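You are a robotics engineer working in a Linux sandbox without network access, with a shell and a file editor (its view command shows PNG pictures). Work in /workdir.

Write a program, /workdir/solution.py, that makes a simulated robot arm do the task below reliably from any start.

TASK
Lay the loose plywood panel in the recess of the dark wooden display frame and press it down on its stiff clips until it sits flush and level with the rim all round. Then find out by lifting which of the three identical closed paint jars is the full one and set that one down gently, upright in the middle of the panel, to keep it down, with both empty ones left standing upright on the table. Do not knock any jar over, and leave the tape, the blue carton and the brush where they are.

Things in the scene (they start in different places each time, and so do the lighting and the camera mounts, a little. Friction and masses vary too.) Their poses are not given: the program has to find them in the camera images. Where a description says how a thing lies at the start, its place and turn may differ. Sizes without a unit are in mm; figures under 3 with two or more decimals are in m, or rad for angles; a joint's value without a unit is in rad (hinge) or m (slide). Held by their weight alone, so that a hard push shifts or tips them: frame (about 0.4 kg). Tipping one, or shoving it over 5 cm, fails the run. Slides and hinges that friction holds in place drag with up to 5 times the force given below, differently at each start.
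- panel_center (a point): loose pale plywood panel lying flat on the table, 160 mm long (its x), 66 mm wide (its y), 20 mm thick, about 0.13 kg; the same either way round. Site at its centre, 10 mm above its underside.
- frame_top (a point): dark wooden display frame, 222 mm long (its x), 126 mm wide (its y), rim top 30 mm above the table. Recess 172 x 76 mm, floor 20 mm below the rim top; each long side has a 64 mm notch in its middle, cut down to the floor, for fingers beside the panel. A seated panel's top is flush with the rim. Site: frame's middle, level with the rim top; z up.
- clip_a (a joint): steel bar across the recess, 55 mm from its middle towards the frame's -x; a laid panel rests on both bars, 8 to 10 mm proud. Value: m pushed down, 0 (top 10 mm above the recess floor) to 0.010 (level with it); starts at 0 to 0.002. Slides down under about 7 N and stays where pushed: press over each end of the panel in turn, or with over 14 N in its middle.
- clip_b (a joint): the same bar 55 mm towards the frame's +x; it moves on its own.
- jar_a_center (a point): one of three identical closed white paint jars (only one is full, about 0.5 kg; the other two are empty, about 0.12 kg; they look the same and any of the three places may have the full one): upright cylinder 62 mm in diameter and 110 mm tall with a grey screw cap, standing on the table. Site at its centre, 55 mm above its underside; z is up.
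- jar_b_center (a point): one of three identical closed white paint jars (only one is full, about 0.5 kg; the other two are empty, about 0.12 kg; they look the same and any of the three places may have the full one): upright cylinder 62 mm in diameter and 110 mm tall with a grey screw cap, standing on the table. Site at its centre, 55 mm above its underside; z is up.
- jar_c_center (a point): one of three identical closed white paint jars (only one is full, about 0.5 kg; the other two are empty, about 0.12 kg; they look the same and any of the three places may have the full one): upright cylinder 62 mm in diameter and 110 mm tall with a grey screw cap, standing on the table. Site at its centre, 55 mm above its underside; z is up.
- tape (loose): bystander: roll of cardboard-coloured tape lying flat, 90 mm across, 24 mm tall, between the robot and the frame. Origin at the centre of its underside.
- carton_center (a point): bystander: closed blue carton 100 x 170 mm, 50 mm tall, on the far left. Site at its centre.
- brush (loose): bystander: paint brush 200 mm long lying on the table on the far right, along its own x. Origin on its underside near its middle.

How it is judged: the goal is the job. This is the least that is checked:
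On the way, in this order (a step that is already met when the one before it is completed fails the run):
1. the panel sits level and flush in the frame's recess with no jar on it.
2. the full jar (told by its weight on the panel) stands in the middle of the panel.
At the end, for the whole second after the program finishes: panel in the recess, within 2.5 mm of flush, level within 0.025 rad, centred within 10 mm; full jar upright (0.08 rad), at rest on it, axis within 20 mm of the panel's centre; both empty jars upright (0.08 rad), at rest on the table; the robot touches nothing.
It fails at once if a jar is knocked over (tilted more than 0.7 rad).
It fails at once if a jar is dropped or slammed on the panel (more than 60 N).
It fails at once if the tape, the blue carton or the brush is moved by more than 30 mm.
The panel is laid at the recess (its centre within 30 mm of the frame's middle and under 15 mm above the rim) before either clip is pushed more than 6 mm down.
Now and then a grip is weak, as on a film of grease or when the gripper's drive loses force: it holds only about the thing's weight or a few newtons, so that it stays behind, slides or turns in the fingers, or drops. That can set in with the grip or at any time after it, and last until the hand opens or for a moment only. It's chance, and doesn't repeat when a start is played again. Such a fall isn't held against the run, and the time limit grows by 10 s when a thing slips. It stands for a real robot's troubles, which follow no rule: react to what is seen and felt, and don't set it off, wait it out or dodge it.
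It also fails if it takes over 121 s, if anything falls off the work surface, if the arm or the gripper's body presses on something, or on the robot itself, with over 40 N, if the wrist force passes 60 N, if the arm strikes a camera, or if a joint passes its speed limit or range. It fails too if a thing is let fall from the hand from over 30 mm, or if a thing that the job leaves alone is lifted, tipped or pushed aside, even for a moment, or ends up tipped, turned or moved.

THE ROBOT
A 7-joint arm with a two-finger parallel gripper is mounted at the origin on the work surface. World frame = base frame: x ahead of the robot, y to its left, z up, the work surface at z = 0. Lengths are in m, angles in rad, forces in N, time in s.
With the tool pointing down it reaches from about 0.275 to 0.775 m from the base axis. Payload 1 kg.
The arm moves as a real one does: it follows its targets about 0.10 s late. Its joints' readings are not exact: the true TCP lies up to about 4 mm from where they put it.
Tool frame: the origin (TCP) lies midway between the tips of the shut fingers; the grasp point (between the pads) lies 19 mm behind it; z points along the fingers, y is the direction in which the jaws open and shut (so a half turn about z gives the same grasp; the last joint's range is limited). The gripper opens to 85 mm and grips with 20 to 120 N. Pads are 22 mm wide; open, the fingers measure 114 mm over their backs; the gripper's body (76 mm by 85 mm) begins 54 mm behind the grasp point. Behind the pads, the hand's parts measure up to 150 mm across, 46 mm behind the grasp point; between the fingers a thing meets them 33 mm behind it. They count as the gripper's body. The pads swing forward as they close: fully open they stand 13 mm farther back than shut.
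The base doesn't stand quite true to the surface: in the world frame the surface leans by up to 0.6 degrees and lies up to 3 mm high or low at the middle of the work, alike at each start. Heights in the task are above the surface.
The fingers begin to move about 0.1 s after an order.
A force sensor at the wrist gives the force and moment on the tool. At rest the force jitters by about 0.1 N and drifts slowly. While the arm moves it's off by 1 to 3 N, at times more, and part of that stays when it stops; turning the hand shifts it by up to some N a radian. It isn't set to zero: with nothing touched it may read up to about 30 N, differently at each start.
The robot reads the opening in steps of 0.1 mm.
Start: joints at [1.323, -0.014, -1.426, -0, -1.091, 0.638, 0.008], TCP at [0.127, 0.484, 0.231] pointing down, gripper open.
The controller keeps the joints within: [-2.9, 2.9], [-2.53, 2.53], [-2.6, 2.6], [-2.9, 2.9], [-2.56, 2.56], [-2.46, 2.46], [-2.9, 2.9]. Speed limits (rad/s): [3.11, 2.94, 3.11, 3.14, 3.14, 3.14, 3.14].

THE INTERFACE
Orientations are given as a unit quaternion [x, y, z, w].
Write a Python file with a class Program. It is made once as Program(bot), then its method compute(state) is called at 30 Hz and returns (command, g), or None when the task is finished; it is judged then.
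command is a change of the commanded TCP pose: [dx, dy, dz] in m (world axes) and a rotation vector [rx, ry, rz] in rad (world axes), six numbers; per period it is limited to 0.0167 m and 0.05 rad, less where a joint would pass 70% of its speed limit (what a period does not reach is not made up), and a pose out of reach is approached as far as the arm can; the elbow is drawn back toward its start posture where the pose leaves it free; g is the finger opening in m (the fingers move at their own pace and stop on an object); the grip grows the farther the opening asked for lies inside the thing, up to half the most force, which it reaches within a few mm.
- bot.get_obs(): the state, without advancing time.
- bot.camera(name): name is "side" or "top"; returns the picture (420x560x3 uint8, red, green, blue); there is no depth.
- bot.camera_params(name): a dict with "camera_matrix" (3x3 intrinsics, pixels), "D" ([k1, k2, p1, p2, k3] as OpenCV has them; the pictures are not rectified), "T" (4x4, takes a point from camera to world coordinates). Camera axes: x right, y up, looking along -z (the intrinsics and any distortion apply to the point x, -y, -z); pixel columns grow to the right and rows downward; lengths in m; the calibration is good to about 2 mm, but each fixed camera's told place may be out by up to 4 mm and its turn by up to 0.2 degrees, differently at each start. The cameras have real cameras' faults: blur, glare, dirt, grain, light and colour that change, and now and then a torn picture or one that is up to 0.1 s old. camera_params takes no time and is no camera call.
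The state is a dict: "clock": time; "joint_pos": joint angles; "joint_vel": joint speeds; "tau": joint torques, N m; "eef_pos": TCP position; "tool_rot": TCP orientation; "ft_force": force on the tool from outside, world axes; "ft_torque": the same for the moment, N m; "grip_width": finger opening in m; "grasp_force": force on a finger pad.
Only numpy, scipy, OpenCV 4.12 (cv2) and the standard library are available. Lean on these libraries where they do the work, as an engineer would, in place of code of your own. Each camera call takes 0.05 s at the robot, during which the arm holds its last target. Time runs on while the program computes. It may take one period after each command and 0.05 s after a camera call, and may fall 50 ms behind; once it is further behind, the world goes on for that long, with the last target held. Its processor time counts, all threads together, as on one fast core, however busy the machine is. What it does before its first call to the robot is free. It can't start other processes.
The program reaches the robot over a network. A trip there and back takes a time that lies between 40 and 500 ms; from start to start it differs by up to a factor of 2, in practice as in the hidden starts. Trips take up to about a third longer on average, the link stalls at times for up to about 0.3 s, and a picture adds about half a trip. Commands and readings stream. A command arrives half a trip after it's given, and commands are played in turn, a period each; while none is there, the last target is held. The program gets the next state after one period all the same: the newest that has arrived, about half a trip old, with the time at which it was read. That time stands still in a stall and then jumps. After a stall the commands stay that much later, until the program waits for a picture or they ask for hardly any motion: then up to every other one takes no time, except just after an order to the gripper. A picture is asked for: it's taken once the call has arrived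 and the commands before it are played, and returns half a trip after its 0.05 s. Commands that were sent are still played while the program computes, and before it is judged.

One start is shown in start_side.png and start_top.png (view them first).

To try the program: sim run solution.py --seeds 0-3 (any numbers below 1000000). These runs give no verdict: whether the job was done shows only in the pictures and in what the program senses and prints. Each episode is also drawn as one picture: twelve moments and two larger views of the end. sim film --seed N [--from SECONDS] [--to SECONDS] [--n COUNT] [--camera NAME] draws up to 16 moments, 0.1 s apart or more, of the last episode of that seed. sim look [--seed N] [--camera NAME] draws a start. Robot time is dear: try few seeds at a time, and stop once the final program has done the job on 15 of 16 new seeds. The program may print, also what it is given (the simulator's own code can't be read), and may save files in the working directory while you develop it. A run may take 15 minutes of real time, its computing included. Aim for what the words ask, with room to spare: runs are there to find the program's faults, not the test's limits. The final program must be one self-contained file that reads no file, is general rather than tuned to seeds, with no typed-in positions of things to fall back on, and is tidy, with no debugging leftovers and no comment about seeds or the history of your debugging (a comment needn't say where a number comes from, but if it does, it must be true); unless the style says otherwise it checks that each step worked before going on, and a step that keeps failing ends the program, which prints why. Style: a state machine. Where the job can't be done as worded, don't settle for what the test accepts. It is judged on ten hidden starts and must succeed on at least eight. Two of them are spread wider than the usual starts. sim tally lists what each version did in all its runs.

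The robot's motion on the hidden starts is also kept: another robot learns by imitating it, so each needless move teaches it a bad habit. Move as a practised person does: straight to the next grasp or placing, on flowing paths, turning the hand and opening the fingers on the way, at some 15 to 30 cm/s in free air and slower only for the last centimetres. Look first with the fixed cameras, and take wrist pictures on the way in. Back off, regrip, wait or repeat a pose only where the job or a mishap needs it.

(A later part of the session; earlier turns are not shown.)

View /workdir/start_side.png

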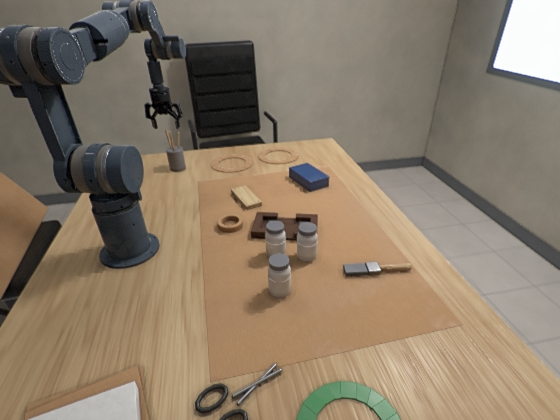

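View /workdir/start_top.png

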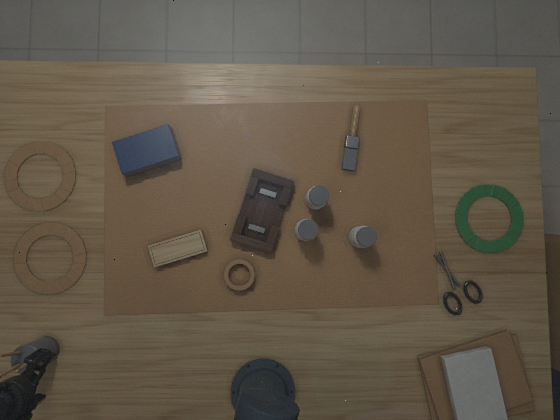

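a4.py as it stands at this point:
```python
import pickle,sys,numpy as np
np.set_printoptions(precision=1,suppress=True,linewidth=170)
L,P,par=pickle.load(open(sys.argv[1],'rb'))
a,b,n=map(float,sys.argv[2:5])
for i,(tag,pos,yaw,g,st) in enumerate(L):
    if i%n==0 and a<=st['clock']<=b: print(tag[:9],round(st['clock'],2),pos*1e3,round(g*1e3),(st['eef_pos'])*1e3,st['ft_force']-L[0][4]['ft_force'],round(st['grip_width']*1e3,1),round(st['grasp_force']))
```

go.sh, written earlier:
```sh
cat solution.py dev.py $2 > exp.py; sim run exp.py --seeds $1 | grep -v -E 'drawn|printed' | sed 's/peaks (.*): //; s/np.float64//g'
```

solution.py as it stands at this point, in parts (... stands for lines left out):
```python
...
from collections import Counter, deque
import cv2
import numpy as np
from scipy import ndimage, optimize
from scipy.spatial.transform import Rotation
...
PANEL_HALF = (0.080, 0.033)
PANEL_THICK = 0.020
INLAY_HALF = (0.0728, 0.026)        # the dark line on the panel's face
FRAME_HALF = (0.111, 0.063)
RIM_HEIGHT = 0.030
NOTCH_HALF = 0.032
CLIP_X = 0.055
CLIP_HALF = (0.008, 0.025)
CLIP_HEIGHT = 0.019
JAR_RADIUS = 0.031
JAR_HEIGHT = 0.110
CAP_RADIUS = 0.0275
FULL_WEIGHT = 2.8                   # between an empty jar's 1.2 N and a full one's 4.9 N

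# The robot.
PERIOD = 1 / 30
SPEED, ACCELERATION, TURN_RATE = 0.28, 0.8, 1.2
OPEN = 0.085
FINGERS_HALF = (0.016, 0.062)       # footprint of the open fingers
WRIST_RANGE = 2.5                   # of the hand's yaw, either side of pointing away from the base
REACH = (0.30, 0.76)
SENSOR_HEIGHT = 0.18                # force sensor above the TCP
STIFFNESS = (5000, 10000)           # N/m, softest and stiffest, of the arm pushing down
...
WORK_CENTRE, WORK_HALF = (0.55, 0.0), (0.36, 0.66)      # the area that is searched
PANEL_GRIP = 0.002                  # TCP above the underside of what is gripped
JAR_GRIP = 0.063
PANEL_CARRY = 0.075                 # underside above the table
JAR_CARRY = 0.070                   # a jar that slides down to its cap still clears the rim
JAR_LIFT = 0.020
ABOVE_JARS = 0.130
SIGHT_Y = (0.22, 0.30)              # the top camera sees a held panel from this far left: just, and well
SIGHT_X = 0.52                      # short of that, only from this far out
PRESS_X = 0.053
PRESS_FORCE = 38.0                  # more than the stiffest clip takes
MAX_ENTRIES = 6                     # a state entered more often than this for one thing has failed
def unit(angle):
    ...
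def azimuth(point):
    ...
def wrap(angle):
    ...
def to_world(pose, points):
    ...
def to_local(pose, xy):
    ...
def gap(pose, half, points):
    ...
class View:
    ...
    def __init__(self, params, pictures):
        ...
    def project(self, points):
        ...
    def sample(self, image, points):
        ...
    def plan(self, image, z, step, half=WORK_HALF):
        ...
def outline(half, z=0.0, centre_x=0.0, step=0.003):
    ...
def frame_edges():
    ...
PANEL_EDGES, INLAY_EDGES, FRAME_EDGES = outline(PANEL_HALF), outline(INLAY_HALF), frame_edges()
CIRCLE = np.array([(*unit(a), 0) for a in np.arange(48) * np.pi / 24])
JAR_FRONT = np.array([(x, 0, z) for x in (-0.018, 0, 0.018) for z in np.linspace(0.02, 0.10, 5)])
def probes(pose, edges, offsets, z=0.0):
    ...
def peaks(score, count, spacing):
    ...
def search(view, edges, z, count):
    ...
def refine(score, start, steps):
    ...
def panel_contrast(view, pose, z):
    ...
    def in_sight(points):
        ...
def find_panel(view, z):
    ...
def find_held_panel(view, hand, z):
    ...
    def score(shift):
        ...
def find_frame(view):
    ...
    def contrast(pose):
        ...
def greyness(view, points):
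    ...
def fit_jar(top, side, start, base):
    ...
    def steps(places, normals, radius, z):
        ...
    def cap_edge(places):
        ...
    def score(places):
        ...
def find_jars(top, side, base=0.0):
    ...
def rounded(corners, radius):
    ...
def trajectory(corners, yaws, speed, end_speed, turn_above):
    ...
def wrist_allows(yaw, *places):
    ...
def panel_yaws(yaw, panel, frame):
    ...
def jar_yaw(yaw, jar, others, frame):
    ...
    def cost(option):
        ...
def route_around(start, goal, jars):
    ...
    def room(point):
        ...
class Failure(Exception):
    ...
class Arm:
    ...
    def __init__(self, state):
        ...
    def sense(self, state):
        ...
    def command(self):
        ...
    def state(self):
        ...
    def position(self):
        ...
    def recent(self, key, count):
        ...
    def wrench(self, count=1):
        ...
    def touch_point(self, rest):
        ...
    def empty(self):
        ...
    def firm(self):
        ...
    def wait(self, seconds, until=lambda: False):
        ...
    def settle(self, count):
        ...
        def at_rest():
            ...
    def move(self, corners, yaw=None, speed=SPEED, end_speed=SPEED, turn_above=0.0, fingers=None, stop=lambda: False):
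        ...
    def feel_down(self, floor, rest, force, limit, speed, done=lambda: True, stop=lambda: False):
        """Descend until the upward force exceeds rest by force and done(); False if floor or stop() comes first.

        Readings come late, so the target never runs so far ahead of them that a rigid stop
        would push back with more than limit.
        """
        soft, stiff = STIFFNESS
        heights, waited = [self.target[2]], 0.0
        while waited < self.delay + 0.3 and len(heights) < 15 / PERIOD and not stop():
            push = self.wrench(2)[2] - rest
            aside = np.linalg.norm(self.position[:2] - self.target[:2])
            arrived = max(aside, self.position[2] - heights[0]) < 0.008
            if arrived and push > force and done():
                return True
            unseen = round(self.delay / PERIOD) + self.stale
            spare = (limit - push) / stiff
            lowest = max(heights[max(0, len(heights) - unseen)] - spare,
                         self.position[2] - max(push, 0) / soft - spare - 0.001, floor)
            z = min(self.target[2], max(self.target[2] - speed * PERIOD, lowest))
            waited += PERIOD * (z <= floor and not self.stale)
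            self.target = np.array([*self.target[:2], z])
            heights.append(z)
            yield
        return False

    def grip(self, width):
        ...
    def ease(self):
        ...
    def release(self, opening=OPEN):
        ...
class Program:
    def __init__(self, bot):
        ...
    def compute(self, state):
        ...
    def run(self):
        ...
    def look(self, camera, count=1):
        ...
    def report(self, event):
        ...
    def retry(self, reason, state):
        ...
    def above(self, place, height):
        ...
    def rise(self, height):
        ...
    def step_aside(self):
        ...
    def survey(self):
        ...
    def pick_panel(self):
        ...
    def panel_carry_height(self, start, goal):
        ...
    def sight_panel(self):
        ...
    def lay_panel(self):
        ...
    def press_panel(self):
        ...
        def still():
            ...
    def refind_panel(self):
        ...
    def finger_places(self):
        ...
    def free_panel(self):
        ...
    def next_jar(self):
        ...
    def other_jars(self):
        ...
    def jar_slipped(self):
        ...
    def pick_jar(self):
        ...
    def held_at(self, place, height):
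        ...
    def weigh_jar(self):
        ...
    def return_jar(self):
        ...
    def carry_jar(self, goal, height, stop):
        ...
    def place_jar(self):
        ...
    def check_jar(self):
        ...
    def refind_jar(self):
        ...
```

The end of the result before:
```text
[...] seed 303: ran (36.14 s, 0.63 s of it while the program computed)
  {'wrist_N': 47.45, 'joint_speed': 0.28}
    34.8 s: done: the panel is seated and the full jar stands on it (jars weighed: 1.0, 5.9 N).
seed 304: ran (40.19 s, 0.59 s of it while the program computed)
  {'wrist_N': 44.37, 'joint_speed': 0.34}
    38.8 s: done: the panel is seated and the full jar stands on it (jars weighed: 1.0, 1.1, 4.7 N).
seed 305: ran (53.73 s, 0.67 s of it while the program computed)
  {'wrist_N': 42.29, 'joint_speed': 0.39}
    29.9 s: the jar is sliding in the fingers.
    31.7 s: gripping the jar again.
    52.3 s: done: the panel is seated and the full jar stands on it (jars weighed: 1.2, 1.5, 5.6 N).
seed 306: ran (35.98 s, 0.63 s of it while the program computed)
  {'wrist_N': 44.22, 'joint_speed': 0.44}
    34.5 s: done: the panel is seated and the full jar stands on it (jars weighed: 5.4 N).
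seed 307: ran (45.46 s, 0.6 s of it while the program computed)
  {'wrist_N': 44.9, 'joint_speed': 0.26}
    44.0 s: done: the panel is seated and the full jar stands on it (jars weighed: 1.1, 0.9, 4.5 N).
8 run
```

```bash
cd /workdir; bash go.sh 301-301;  f=$(ls -t log/r_* | head -1); python3 a4.py $f 11 40 9
```

```text
seed 301: ran (90.61 s, 1.88 s of it while the program computed)
  {'wrist_N': 47.22, 'joint_speed': 0.34}
    37.2 s: the panel doesn't go down into the recess.
    68.5 s: the jar is sliding in the fingers.
    70.1 s: gripping the jar again.
    84.3 s: done: the panel is seated and the full jar stands on it (jars weighed: 1.9, 1.2, 4.9 N).
    survey@2.3 [ 0.658 -0.023  2.978] [0.488 0.336 3.097] delay 0.55 | pick_panel@5.6 w 65.1 h 3.2 | sight_panel@7.0 shift [ 0.1 -0.4] bias [-0.  -0.3] | lay_panel@12.0 low True | press_panel@37.2 surface 0.0 | refind_panel@41.4  | press_panel@59.2 surface -1.0 | pick_jar@62.1 w 60.1 h 64.1 | weigh_jar@63.0 {0: (1.8630158046424277)} w 59.0 | return_jar@65.3  | pick_jar@67.6 w 60.0 h 64.4 | weigh_jar@68.5 {0: (1.8630158046424277)} w 54.5 | return_jar@70.1  | pick_jar@71.5 w 60.0 h 62.6 | weigh_jar@72.4 {0: (1.8630158046424277), 1: (1.2446140530718468)} w 59.1 | return_jar@74.6  | pick_jar@77.2 w 59.5 h 64.7 | weigh_jar@78.2 {0: (1.8630158046424277), 1: (1.2446140530718468), 2: (4.9385623852349125)} w 58.6 | place_jar@83.8  | check_jar@84.3 
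    END panel [-7.2 -2.3] 0.001 jar [(array([6.7, 1.6]), 0.35)] others moved [(1.7), (3.0)]
1 run
lay_panel 11.11 [657.8 -22.8  20.5] 51 [657.8 -22.5  24.5] [ 0.5  1.  -1.2] 64.3 66
lay_panel 11.42 [657.8 -22.8  18.1] 51 [657.9 -22.5  22.1] [ 0.1  1.2 -1. ] 64.3 66
lay_panel 11.71 [657.8 -22.8  19.6] 78 [658.3 -22.5  20.6] [-1.4  1.3  6.9] 64.3 67
press_pan 12.02 [657.8 -22.8  20.3] 78 [658.7 -22.5  20.2] [0.8 1.1 0.2] 72.3 0
press_pan 12.32 [666.5 -24.2  51.8] 0 [658.7 -22.5  20.2] [ 0.3  1.2 -0.1] 78.0 0
press_pan 12.61 [709.7 -31.4  49.8] 0 [652.8 -22.4  31.2] [-1.6  0.8  0.1] 75.6 0
press_pan 12.92 [710.2 -31.5  41. ] 0 [704.6 -26.5  60. ] [ 0.5  1.7 -0.5] 29.9 0
press_pan 13.21 [710.2 -31.5  40. ] 0 [710.  -29.7  44.2] [ 0.5  1.1 -0.5] 0.0 0
press_pan 13.52 [710.2 -31.5  38. ] 0 [710.9 -31.   43.5] [0.7 1.3 0.5] 0.0 0
press_pan 13.81 [710.2 -31.5  35.3] 0 [710.1 -31.1  38.9] [0.2 0.7 0. ] 0.0 0
press_pan 14.12 [710.2 -31.5  33.3] 0 [710.4 -31.2  36.9] [-0.8  1.7  7.8] 0.0 4
press_pan 14.42 [710.2 -31.5  31.4] 0 [710.9 -31.2  36.5] [-2.3  0.9 10.9] 0.0 5
press_pan 14.71 [710.2 -31.5  30.1] 0 [711.1 -31.2  35.3] [-2.4  0.5 12.1] 0.0 6
press_pan 15.02 [710.2 -31.5  27.6] 0 [711.6 -31.2  33.3] [-1.5  0.1 12.2] 0.0 6
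press_pan 15.31 [710.2 -31.5  26.4] 0 [711.9 -31.3  31.8] [-1.  -0.2 13. ] 0.0 6
press_pan 15.61 [710.2 -31.5  24.1] 0 [712.2 -31.4  30.2] [-0.4  0.7 12.7] -0.0 6
press_pan 15.92 [710.2 -31.5  23.7] 0 [712.3 -31.4  29.8] [-4.6  0.5 25.1] 0.0 12
press_pan 16.22 [710.2 -31.5  22. ] 0 [712.3 -31.4  29.8] [-5.7  0.7 28. ] 0.0 14
press_pan 16.51 [710.2 -31.5  22. ] 0 [712.3 -31.4  29.7] [-8.3  0.6 35.3] 0.0 17
press_pan 16.81 [710.2 -31.5  21.1] 0 [712.4 -31.4  29.7] [-8.5  0.8 35.4] 0.0 17
press_pan 17.11 [710.2 -31.5  24.8] 0 [712.4 -31.4  29.6] [-9.9  1.  41.3] 0.0 20
press_pan 17.42 [682.8 -27.   50. ] 0 [712.4 -31.4  29.6] [-10.4   0.9  41.9] 0.0 20
press_pan 17.72 [617.6 -16.2  49.7] 0 [701.6 -30.8  39.5] [ 2.2 -0.2  0.5] 0.0 0
press_pan 18.01 [605.7 -14.2  40.7] 0 [632.7 -21.4  45.9] [-0.1  0.8  0.4] 0.0 0
press_pan 18.31 [605.7 -14.2  38.4] 0 [605.2 -16.   41. ] [-0.9  0.9 -0.9] 0.0 0
press_pan 18.62 [605.7 -14.2  35.8] 0 [606.5 -14.2  40.6] [0.4 1.1 0.2] 0.0 0
press_pan 18.91 [605.7 -14.2  33.9] 0 [606.1 -13.8  38.6] [0.3 0.9 0.5] 0.0 0
press_pan 19.22 [605.7 -14.2  31.9] 0 [605.6 -13.8  37. ] [-1.4  1.   9. ] 0.0 4
press_pan 19.52 [605.7 -14.2  29.7] 0 [605.5 -13.7  34.5] [-1.4  1.4  8.7] 0.0 4
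press_pan 19.81 [605.7 -14.2  28. ] 0 [605.5 -13.8  32.8] [-1.8  1.5  8.8] 0.0 4
press_pan 20.11 [605.7 -14.2  25.8] 0 [605.4 -13.7  30.6] [-1.8  1.3  9. ] 0.0 4
press_pan 20.41 [605.7 -14.2  24.2] 0 [605.4 -13.7  28.8] [-2.5  1.4 10.4] 0.0 5
press_pan 20.71 [605.7 -14.2  23.4] 0 [605.4 -13.7  28.6] [-6.9  1.9 26.6] 0.0 13
press_pan 21.01 [605.7 -14.2  22.7] 0 [605.6 -13.7  28.5] [-8.3  1.4 34.1] 0.0 17
press_pan 21.32 [605.7 -14.2  23.1] 0 [605.6 -13.7  28.5] [-10.1   1.8  39.8] 0.0 20
press_pan 21.61 [630.1 -18.3  39.8] 0 [605.6 -13.8  28.5] [-10.1   1.9  39.7] 0.0 20
press_pan 21.91 [697.4 -29.4  39.4] 0 [608.6 -13.8  32.8] [-1.5  0.3  1.1] 0.0 0
press_pan 22.21 [710.2 -31.5  30.6] 0 [678.3 -22.7  38.4] [0.4 1.3 0.8] 0.0 0
press_pan 22.52 [710.2 -31.5  28.8] 0 [709.2 -28.3  29.8] [ 0.2  1.5 -0.4] 0.0 0
press_pan 22.81 [710.2 -31.5  26.1] 0 [709.9 -30.5  29.6] [0.4 1.2 0.4] 0.0 0
press_pan 23.11 [710.2 -31.5  24.3] 0 [710.8 -31.   29.7] [-0.   1.3 -0. ] 0.0 0
press_pan 23.41 [710.2 -31.5  22.4] 0 [711.1 -31.   28.8] [-2.3  1.7 10.5] 0.0 5
press_pan 23.71 [710.2 -31.5  21.4] 0 [711.3 -31.   27.9] [-4.7  0.9 20.2] 0.0 10
press_pan 24.02 [710.2 -31.5  20.5] 0 [711.5 -31.   27.9] [-5.7  1.2 22.9] 0.0 11
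press_pan 24.32 [710.2 -31.5  19.7] 0 [711.7 -31.   27.8] [-7.   1.4 28.3] 0.0 14
press_pan 24.62 [710.2 -31.5  19.7] 0 [711.7 -31.1  27.8] [-8.1  1.4 28.3] 0.0 14
press_pan 24.91 [710.2 -31.5  19.1] 0 [711.7 -31.   27.8] [-8.5  1.5 33.5] 0.0 17
press_pan 25.22 [710.2 -31.5  19.1] 0 [711.7 -31.   27.8] [-9.4  1.6 33.7] 0.0 17
press_pan 25.52 [710.2 -31.5  19.1] 0 [711.7 -31.1  27.8] [-9.4  1.6 33.6] 0.0 17
press_pan 25.81 [710.2 -31.5  19.1] 0 [711.7 -31.   27.8] [-9.6  1.7 33.8] 0.0 17
press_pan 25.98 [710.2 -31.5  19.1] 0 [711.7 -31.   27.8] [-9.4  1.4 33.6] 0.0 17
press_pan 26.42 [710.2 -31.5  19.1] 0 [711.7 -31.1  27.8] [-9.4  1.6 33.7] 0.0 17
press_pan 26.72 [710.2 -31.5  19.1] 0 [711.7 -31.1  27.8] [-9.3  1.6 33.6] 0.0 17
press_pan 27.01 [710.2 -31.5  19.1] 0 [711.7 -31.   27.8] [-9.5  1.5 33.4] 0.0 17
press_pan 27.32 [710.2 -31.5  19.1] 0 [711.7 -31.   27.8] [-9.6  1.6 33.8] 0.0 17
press_pan 27.62 [710.2 -31.5  19.1] 0 [711.7 -31.   27.8] [-9.3  1.5 33.7] 0.0 17
press_pan 27.92 [710.2 -31.5  19.1] 0 [711.7 -31.   27.8] [-9.4  1.4 33.7] 0.0 17
press_pan 28.21 [710.2 -31.5  19.1] 0 [711.7 -31.1  27.8] [-9.9  1.5 33.6] 0.0 17
press_pan 28.52 [710.2 -31.5  19.1] 0 [711.7 -31.   27.8] [-9.5  1.6 33.6] 0.0 17
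press_pan 28.81 [710.2 -31.5  19.1] 0 [711.7 -31.1  27.8] [-9.5  1.5 33.7] 0.0 17
press_pan 29.12 [710.2 -31.5  19.1] 0 [711.7 -31.1  27.8] [-9.7  1.6 33.7] 0.0 17
press_pan 29.42 [710.2 -31.5  19.1] 0 [711.7 -31.   27.8] [-9.5  1.7 33.6] 0.0 17
press_pan 29.72 [710.2 -31.5  19.1] 0 [711.7 -31.   27.8] [-9.5  1.6 33.6] 0.0 17
press_pan 30.02 [710.2 -31.5  19.1] 0 [711.7 -31.1  27.8] [-9.2  1.7 33.7] 0.0 17
press_pan 30.31 [710.2 -31.5  19.1] 0 [711.7 -31.1  27.8] [-9.8  1.6 33.8] 0.0 17
press_pan 30.62 [710.2 -31.5  19.1] 0 [711.7 -31.   27.8] [-9.6  1.6 33.5] 0.0 17
press_pan 30.91 [710.2 -31.5  19.1] 0 [711.7 -31.   27.8] [-9.4  1.5 33.8] 0.0 17
press_pan 31.21 [710.2 -31.5  19.1] 0 [711.7 -31.   27.8] [-9.5  1.6 33.6] 0.0 17
press_pan 31.51 [710.2 -31.5  19.1] 0 [711.7 -31.   27.8] [-9.6  1.8 33.5] 0.0 17
press_pan 31.81 [710.2 -31.5  19.1] 0 [711.7 -31.   27.8] [-9.7  1.8 33.5] 0.0 17
press_pan 32.11 [710.2 -31.5  19.1] 0 [711.7 -31.   27.8] [-9.7  1.7 33.8] 0.0 17
press_pan 32.42 [710.2 -31.5  19.1] 0 [711.7 -31.1  27.8] [-9.5  1.6 33.6] 0.0 17
press_pan 32.72 [710.2 -31.5  19.1] 0 [711.7 -31.   27.8] [-9.3  1.5 33.5] 0.0 17
press_pan 33.02 [710.2 -31.5  19.1] 0 [711.7 -31.   27.8] [-9.6  1.6 33.6] 0.0 17
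press_pan 33.32 [710.2 -31.5  19.1] 0 [711.7 -31.   27.8] [-9.6  1.6 33.7] 0.0 17
press_pan 33.62 [710.2 -31.5  19.1] 0 [711.7 -31.1  27.8] [-9.5  1.8 33.7] 0.0 17
press_pan 33.91 [710.2 -31.5  19.1] 0 [711.7 -31.   27.8] [-9.5  1.7 33.7] 0.0 17
press_pan 34.22 [710.2 -31.5  19.1] 0 [711.7 -31.   27.8] [-9.5  1.6 33.6] 0.0 17
press_pan 34.51 [710.2 -31.5  19.1] 0 [711.7 -31.   27.8] [-9.6  1.6 33.5] 0.0 17
press_pan 34.81 [710.2 -31.5  19.1] 0 [711.7 -31.   27.8] [-9.8  1.6 33.8] 0.0 17
press_pan 35.11 [710.2 -31.5  19.1] 0 [711.7 -31.1  27.8] [-9.4  1.7 33.8] 0.0 17
press_pan 35.42 [710.2 -31.5  19.1] 0 [711.7 -31.1  27.8] [-9.9  1.5 33.6] 0.0 17
press_pan 35.72 [710.2 -31.5  19.1] 0 [711.7 -31.1  27.8] [-9.4  1.6 33.5] 0.0 17
press_pan 36.01 [710.2 -31.5  19.1] 0 [711.7 -31.   27.8] [-9.5  1.3 33.5] 0.0 17
press_pan 36.32 [710.2 -31.5  19.1] 0 [711.7 -31.1  27.8] [-9.5  1.6 33.7] 0.0 17
press_pan 36.62 [710.2 -31.5  19.1] 0 [711.7 -31.   27.8] [-9.4  1.6 33.6] 0.0 17
press_pan 36.92 [710.2 -31.5  19.1] 0 [711.7 -31.   27.8] [-9.4  1.5 33.7] 0.0 17
refind_pa 37.21 [710.2 -31.5  20.9] 0 [711.7 -31.   27.8] [-9.4  1.8 33.5] 0.0 17
refind_pa 37.51 [710.2 -31.5  72. ] 0 [711.7 -31.   27.8] [-9.4  1.6 33.7] 0.0 17
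refind_pa 37.81 [699.7 -22.1 151. ] 85 [706.3 -30.8  34.4] [ 0.5  1.  -1.9] 0.0 0
refind_pa 38.12 [641.1  30.  172.8] 85 [710.1 -31.  124.1] [0.6 0.3 1.1] 5.9 0
refind_pa 38.41 [579.3  84.9 184.2] 85 [669.    5.5 173. ] [0.9 0.4 0.2] 49.5 0
refind_pa 38.72 [517.6 139.7 195.6] 85 [603.7  63.1 182.9] [ 1.5  0.2 -0.5] 84.9 0
refind_pa 39.01 [455.8 194.6 207. ] 85 [543.9 116.9 194.2] [-0.7  0.1  1.3] 84.9 0
refind_pa 39.32 [394.1 249.4 218.4] 85 [480.6 173.9 206. ] [ 0.5  0.9 -0. ] 84.9 0
refind_pa 39.61 [339.2 298.2 228.5] 85 [420.6 227.8 217.2] [-0.6  1.5 -1.4] 84.9 0
refind_pa 39.91 [327.5 308.6 230.7] 85 [359.6 282.8 228.7] [ 0.   0.4 -0.7] 84.9 0
```

```bash
cd /workdir; python3 - <<'E'
s=open('solution.py').read()
def rep(a,b):
    global s
    assert s.count(a)==1,(s.count(a),a)
    s=s.replace(a,b)
import re
s,n=re.subn(r"STIFFNESS = .*\n","STIFFNESS = (2200, 5000)            # bounds of the arm's stiffness pushing down (N/m) times its reach\n",s);assert n==1
rep("soft, stiff = STIFFNESS\n","soft, stiff = np.divide(STIFFNESS, np.linalg.norm(self.target[:2]))\n")
rep("FULL_WEIGHT = 2.8","FULL_WEIGHT = 3.0")
open('solution.py','w').write(s)
E
bash go.sh 301-301; sim run solution.py --seeds 400-407 | sed 's/peaks (.*): //' | grep -v -E 'printed|drawn'
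```

```text
seed 301: ran (50.03 s, 1.09 s of it while the program computed)
  {'wrist_N': 45.3, 'joint_speed': 0.33}
    43.7 s: done: the panel is seated and the full jar stands on it (jars weighed: 1.7, 1.2, 4.9 N).
    survey@2.3 [ 0.658 -0.023  2.978] [0.488 0.336 3.097] delay 0.55 | pick_panel@5.5 w 65.1 h 3.2 | sight_panel@7.0 shift [ 0.  -0.4] bias [-0.  -0.3] | lay_panel@11.8 low True | press_panel@22.6 surface -0.9 | pick_jar@25.4 w 60.1 h 64.0 | weigh_jar@26.4 {0: (1.7347875990741248)} w 58.9 | return_jar@28.7  | pick_jar@31.0 w 59.6 h 64.4 | weigh_jar@31.9 {0: (1.7347875990741248), 1: (1.1829246090246932)} w 58.9 | return_jar@34.1  | pick_jar@36.8 w 59.5 h 64.7 | weigh_jar@37.7 {0: (1.7347875990741248), 1: (1.1829246090246932), 2: (4.938911264447483)} w 58.6 | place_jar@43.2  | check_jar@43.7 
    END panel [-5.3 -2.1] -0.002 jar [(array([4.6, 1.6]), 0.34)] others moved [(1.6), (4.0)]
1 run
seed 400: ran (47.68 s, 0.57 s of it while the program computed)
  {'wrist_N': 45.4, 'joint_speed': 0.32}
    24.8 s: the jar is sliding in the fingers.
    26.6 s: gripping the jar again.
    46.3 s: done: the panel is seated and the full jar stands on it (jars weighed: 1.1, 1.2, 5.1 N).
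seed 401: ran (37.13 s, 0.64 s of it while the program computed)
  {'wrist_N': 47.61, 'joint_speed': 0.32}
    35.7 s: done: the panel is seated and the full jar stands on it (jars weighed: 1.3, 5.0 N).
seed 402: ran (52.88 s, 1.1 s of it while the program computed)
  {'wrist_N': 44.93, 'joint_speed': 0.36}
    6.4 s: the panel slipped out.
    51.5 s: done: the panel is seated and the full jar stands on it (jars weighed: 1.2, 6.0 N).
seed 403: ran (34.75 s, 0.64 s of it while the program computed)
  {'wrist_N': 45.54, 'joint_speed': 0.36}
    33.3 s: done: the panel is seated and the full jar stands on it (jars weighed: 4.9 N).
seed 404: ran (43.25 s, 0.66 s of it while the program computed)
  {'wrist_N': 45.16, 'joint_speed': 0.37}
    32.1 s: the jar is sliding in the fingers.
    33.7 s: gripping the jar again.
    41.8 s: done: the panel is seated and the full jar stands on it (jars weighed: 1.4, 4.4 N).
seed 405: ran (41.08 s, 0.65 s of it while the program computed)
  {'wrist_N': 44.65, 'joint_speed': 0.39}
    39.6 s: done: the panel is seated and the full jar stands on it (jars weighed: 1.2, 5.7 N).
seed 406: ran (35.21 s, 0.71 s of it while the program computed)
  {'wrist_N': 49.15, 'joint_speed': 0.44}
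    33.8 s: done: the panel is seated and the full jar stands on it (jars weighed: 1.4, 5.0 N).
seed 407: ran (38.25 s, 0.62 s of it while the program computed)
  {'wrist_N': 46.5, 'joint_speed': 0.39}
    36.9 s: done: the panel is seated and the full jar stands on it (jars weighed: 1.2, 5.1 N).
8 run
```

```bash
cd /workdir; sim run solution.py --seeds 408-415 | sed 's/peaks (.*): //' | grep -v -E 'printed|drawn'; sim tally | tail -7; python3 - <<'E'
import glob,cv2,numpy as np
ims=[]
for s in range(400,416):
    im=cv2.imread(glob.glob(f'pics/film_*_{s}.png')[0])[800:1030,790:1060]
    im=cv2.resize(im,(400,340),interpolation=cv2.INTER_CUBIC);cv2.putText(im,str(s),(4,20),0,.7,(255,255,255),2);ims.append(im)
cv2.imwrite('a.png',np.vstack([np.hstack(ims[i:i+4]) for i in range(0,16,4)]))
E
```

View /workdir/a.png

```text
seed 408: ran (51.95 s, 0.61 s of it while the program computed)
  {'wrist_N': 43.91, 'joint_speed': 0.37}
    29.4 s: the jar is sliding in the fingers.
    31.0 s: gripping the jar again.
    50.5 s: done: the panel is seated and the full jar stands on it (jars weighed: 1.3, 1.4, 4.9 N).
seed 409: ran (31.05 s, 0.59 s of it while the program computed)
  {'wrist_N': 45.86, 'joint_speed': 0.29}
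    29.7 s: done: the panel is seated and the full jar stands on it (jars weighed: 5.5 N).
seed 410: ran (45.95 s, 0.62 s of it while the program computed)
  {'wrist_N': 42.54, 'joint_speed': 0.38}
    44.5 s: done: the panel is seated and the full jar stands on it (jars weighed: 1.2, 0.9, 5.2 N).
seed 411: ran (42.98 s, 0.59 s of it while the program computed)
  {'wrist_N': 46.12, 'joint_speed': 0.37}
    41.6 s: done: the panel is seated and the full jar stands on it (jars weighed: 1.6, 5.4 N).
seed 412: ran (36.01 s, 0.62 s of it while the program computed)
  {'wrist_N': 46.75, 'joint_speed': 0.28}
    34.6 s: done: the panel is seated and the full jar stands on it (jars weighed: 1.2, 5.1 N).
seed 413: ran (37.53 s, 0.62 s of it while the program computed)
  {'wrist_N': 46.52, 'joint_speed': 0.39}
    10.9 s: the panel met the rim; moving it over.
    36.1 s: done: the panel is seated and the full jar stands on it (jars weighed: 1.2, 4.5 N).
seed 414: ran (59.59 s, 1.07 s of it while the program computed)
  {'wrist_N': 46.55, 'joint_speed': 0.41}
    5.9 s: the panel slipped out.
    48.6 s: the jar is sliding in the fingers.
    49.6 s: gripping the jar again.
    58.2 s: done: the panel is seated and the full jar stands on it (jars weighed: 1.1, 1.1, 5.5 N).
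seed 415: ran (46.83 s, 0.66 s of it while the program computed)
  {'wrist_N': 43.03, 'joint_speed': 0.35}
    45.4 s: done: the panel is seated and the full jar stands on it (jars weighed: 0.9, 1.5, 4.7 N).
8 run
version 8, exp.py: 3 runs, on seeds 11,14-15; peak wrist force 50 N, highest fall 58 mm, largest shift of a thing to be left alone 0 mm
version 9, exp.py: 1 runs, on seeds 16; peak wrist force 54 N, highest fall 0 mm, largest shift of a thing to be left alone 0 mm
version 10, solution.py: 8 runs, on seeds 200-207; peak wrist force 51 N, highest fall 0 mm, largest shift of a thing to be left alone 0 mm
version 11, solution.py: 8 runs, on seeds 300-307; peak wrist force 48 N, highest fall 0 mm, largest shift of a thing to be left alone 0 mm
version 12, exp.py: 1 runs, on seeds 301; peak wrist force 47 N, highest fall 0 mm, largest shift of a thing to be left alone 0 mm
version 13, exp.py: 1 runs, on seeds 301; peak wrist force 45 N, highest fall 0 mm, largest shift of a thing to be left alone 0 mm
version 14, solution.py as it stands: 16 runs, on seeds 400-415; peak wrist force 49 N, highest fall 36 mm, largest shift of a thing to be left alone 0 mm
```

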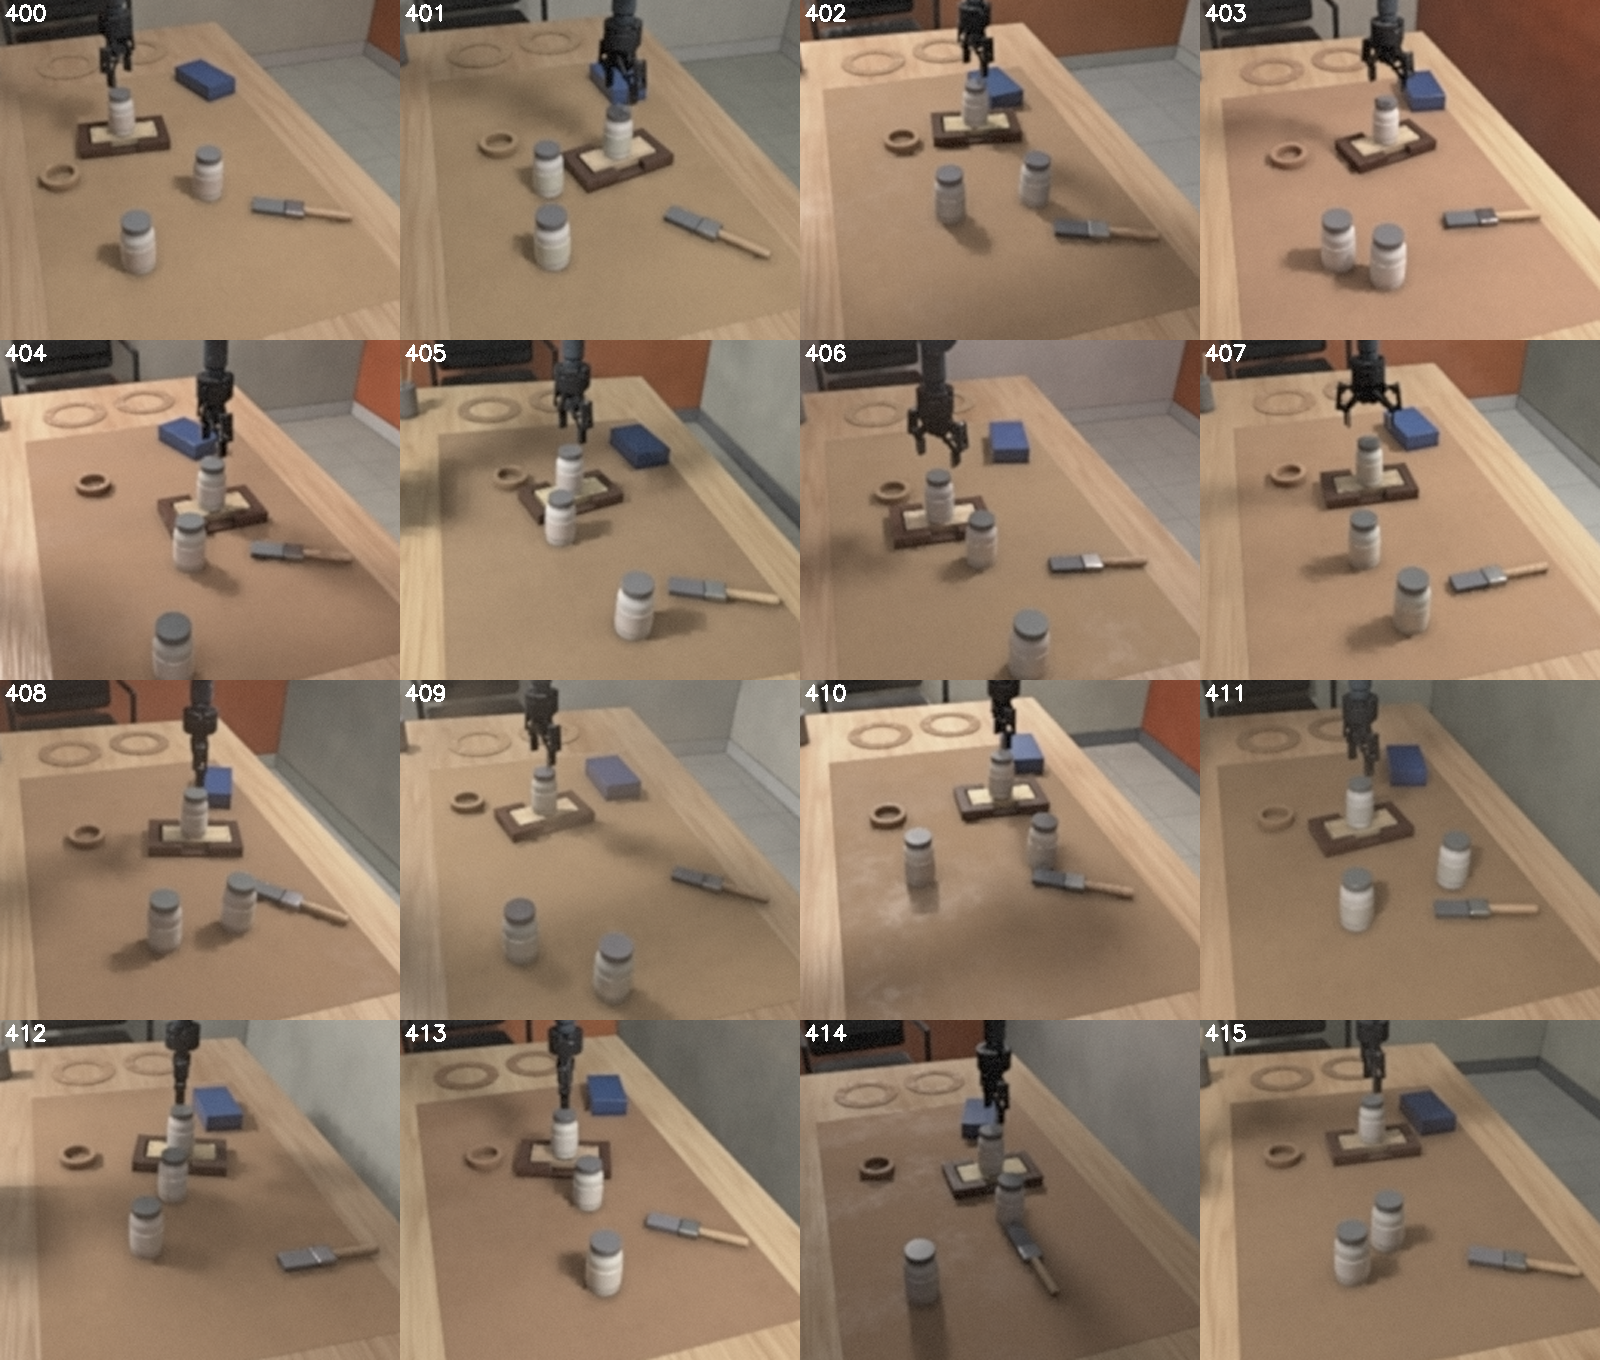

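```bash
cd /workdir; sim film --seed 402 --from 5.4 --to 6.9 --n 16 --camera side; sim film --seed 414 --from 4.9 --to 6.4 --n 16 --camera side; ls -t pics | head -2
```

```text
picture: /workdir/pics/part_0_402.png
picture: /workdir/pics/part_1_414.png
part_1_414.png
part_0_402.png
```

```bash
cd /workdir; python3 - <<'E'
import cv2,numpy as np
rows=[]
for f in('pics/part_0_402.png','pics/part_1_414.png'):
    im=cv2.imread(f);H,W=im.shape[:2];h,w=H//4,W//4;print(im.shape)
    t=[cv2.resize(im[r*h:(r+1)*h,c*w:(c+1)*w][int(.25*h):int(.55*h),int(.37*w):int(.57*w)],(200,225),interpolation=cv2.INTER_CUBIC) for r in range(4) for c in range(4)]
    rows+=[np.hstack(t[:8]),np.hstack(t[8:])]
cv2.imwrite('a.png',np.vstack(rows))
E
```

View /workdir/a.png

```text
(900, 1200, 3)
(900, 1200, 3)
```

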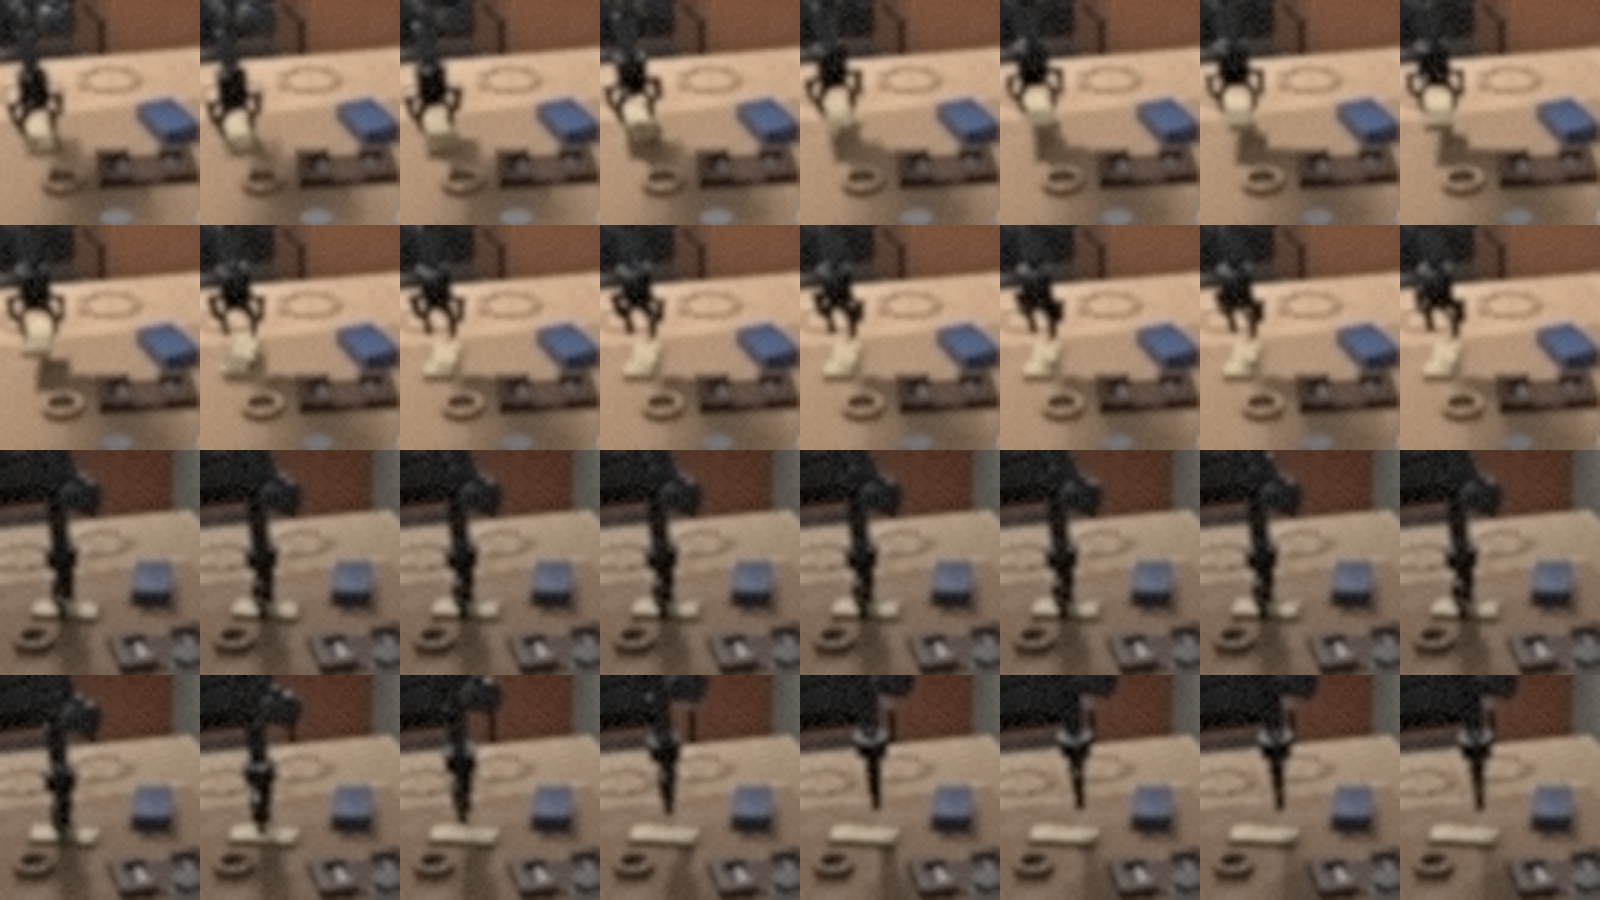

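```bash
cd /workdir; cat > inj3.py <<'E'
_P2=Program
class Program(_P2):
    k=0
    def compute(s,st):
        r=super().compute(st)
        if r is not None and s.cur=='sight_panel':
            s.k+=1
            if s.k<6: return r[0],0.067
        return r
E
bash go.sh 3-3 inj3.py; sim tally | tail -2; grep -n -i -E 'seed|debug|pickle|open\(' solution.py; sed -n 1,65p solution.py
```

```text
seed 3: ran (49.94 s, 1.13 s of it while the program computed)
  {'wrist_N': 44.54, 'joint_speed': 0.38}
    44.3 s: done: the panel is seated and the full jar stands on it (jars weighed: 1.2, 1.1, 5.5 N).
    survey@2.0 [0.507 0.028 0.056] [0.566 0.271 1.33 ] delay 0.47 | pick_panel@5.5 w 64.9 h 3.2 | sight_panel@7.7 shift [ 1.8 -1.9] bias [ 0.  -1.9] | lay_panel@11.2 low False | press_panel@23.6 surface 0.1 | pick_jar@26.5 w 59.7 h 64.3 | weigh_jar@27.4 {2: (1.2308385731894234)} w 58.7 | return_jar@29.6  | pick_jar@32.1 w 59.7 h 64.2 | weigh_jar@33.0 {2: (1.2308385731894234), 1: (1.1249705474968765)} w 58.8 | return_jar@35.1  | pick_jar@37.4 w 59.5 h 64.5 | weigh_jar@38.3 {2: (1.2308385731894234), 1: (1.1249705474968765), 0: (5.5151182691807525)} w 58.4 | place_jar@43.9  | check_jar@44.3 
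    END panel [3.1 2.2] 0.0 jar [(array([-3.6,  0.9]), 0.42)] others moved [(3.2), (2.5)]
1 run
version 14, solution.py as it stands: 16 runs, on seeds 400-415; peak wrist force 49 N, highest fall 36 mm, largest shift of a thing to be left alone 0 mm
version 15, exp.py: 1 runs, on seeds 3; peak wrist force 44 N, highest fall 0 mm, largest shift of a thing to be left alone 0 mm
"""Seat a plywood panel in its frame, find the full paint jar by weight and stand it on the panel.

Program is a state machine. Each state is a generator that yields once per control period and
returns the next state:

    survey -> pick_panel -> sight_panel -> lay_panel -> press_panel
           -> pick_jar -> weigh_jar -> return_jar (empty: on to the next jar)
                                    -> place_jar (full) -> check_jar

A panel or jar that is lost on the way is looked for again in refind_panel or refind_jar;
free_panel slides a panel that fell against the frame clear of it.
Lengths are in m, angles in rad, forces in N; a pose on the table is (x, y, yaw).
"""
from collections import Counter, deque

import cv2
import numpy as np
from scipy import ndimage, optimize
from scipy.spatial.transform import Rotation

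cv2.setNumThreads(1)

# The things.
PANEL_HALF = (0.080, 0.033)
PANEL_THICK = 0.020
INLAY_HALF = (0.0728, 0.026)        # the dark line on the panel's face
FRAME_HALF = (0.111, 0.063)
RIM_HEIGHT = 0.030
NOTCH_HALF = 0.032
CLIP_X = 0.055
CLIP_HALF = (0.008, 0.025)
CLIP_HEIGHT = 0.019
JAR_RADIUS = 0.031
JAR_HEIGHT = 0.110
CAP_RADIUS = 0.0275
FULL_WEIGHT = 3.0                   # between an empty jar's 1.2 N and a full one's 4.9 N

# The robot.
PERIOD = 1 / 30
SPEED, ACCELERATION, TURN_RATE = 0.28, 0.8, 1.2
OPEN = 0.085
FINGERS_HALF = (0.016, 0.062)       # footprint of the open fingers
WRIST_RANGE = 2.5                   # of the hand's yaw, either side of pointing away from the base
REACH = (0.30, 0.76)
SENSOR_HEIGHT = 0.18                # force sensor above the TCP
STIFFNESS = (2200, 5000)            # bounds of the arm's stiffness pushing down (N/m) times its reach

# The job.
WORK_CENTRE, WORK_HALF = (0.55, 0.0), (0.36, 0.66)      # the area that is searched
PANEL_GRIP = 0.002                  # TCP above the underside of what is gripped
JAR_GRIP = 0.063
PANEL_CARRY = 0.075                 # underside above the table
JAR_CARRY = 0.070                   # a jar that slides down to its cap still clears the rim
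JAR_LIFT = 0.020
ABOVE_JARS = 0.130
SIGHT_Y = (0.22, 0.30)              # the top camera sees a held panel from this far left: just, and well
SIGHT_X = 0.52                      # short of that, only from this far out
PRESS_X = 0.053
PRESS_FORCE = 38.0                  # more than the stiffest clip takes
MAX_ENTRIES = 6                     # a state entered more often than this for one thing has failed


def unit(angle):
    return np.array([np.cos(angle), np.sin(angle)])
```

```bash
cd /workdir; sed -i 's/s.k<6: return r\[0\],0.067/s.k<9: return r[0],0.0675/' inj3.py; bash go.sh 3-3 inj3.py | cut -c1-420; sim tally | tail -3
```

```text
seed 3: ran (62.68 s, 1.62 s of it while the program computed)
  {'wrist_N': 42.17, 'joint_speed': 0.38}
    6.3 s: the panel slipped out.
    57.0 s: done: the panel is seated and the full jar stands on it (jars weighed: 1.4, 0.8, 5.4 N).
    survey@2.0 [0.507 0.028 0.056] [0.566 0.271 1.33 ] delay 0.47 | pick_panel@5.5 w 64.8 h 3.3 | sight_panel@6.3 shift [0. 0.] bias [0. 0.] | refind_panel@10.3  | pick_panel@17.2 w 64.8 h 2.4 | sight_panel@19.4 shift [0.5 0.1] bias [0.6 0. ] | lay_panel@23.5 low False | press_panel@36.3 surface 0.1 | pick_jar@39.3 w 59.7 h 64.3 | weigh_jar@40.2 {2: (1.4455552283822262)} w 58.7 | return_jar@42.3  | pick_jar@44.8 w 59
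    END panel [2.4 0.1] 0.009 jar [(array([-3.2,  1.1]), 0.42)] others moved [(1.3), (1.4)]
1 run
version 14, solution.py as it stands: 16 runs, on seeds 400-415; peak wrist force 49 N, highest fall 36 mm, largest shift of a thing to be left alone 0 mm
version 15, exp.py: 1 runs, on seeds 3; peak wrist force 44 N, highest fall 0 mm, largest shift of a thing to be left alone 0 mm
version 16, exp.py: 1 runs, on seeds 3; peak wrist force 42 N, highest fall 0 mm, largest shift of a thing to be left alone 0 mm
```

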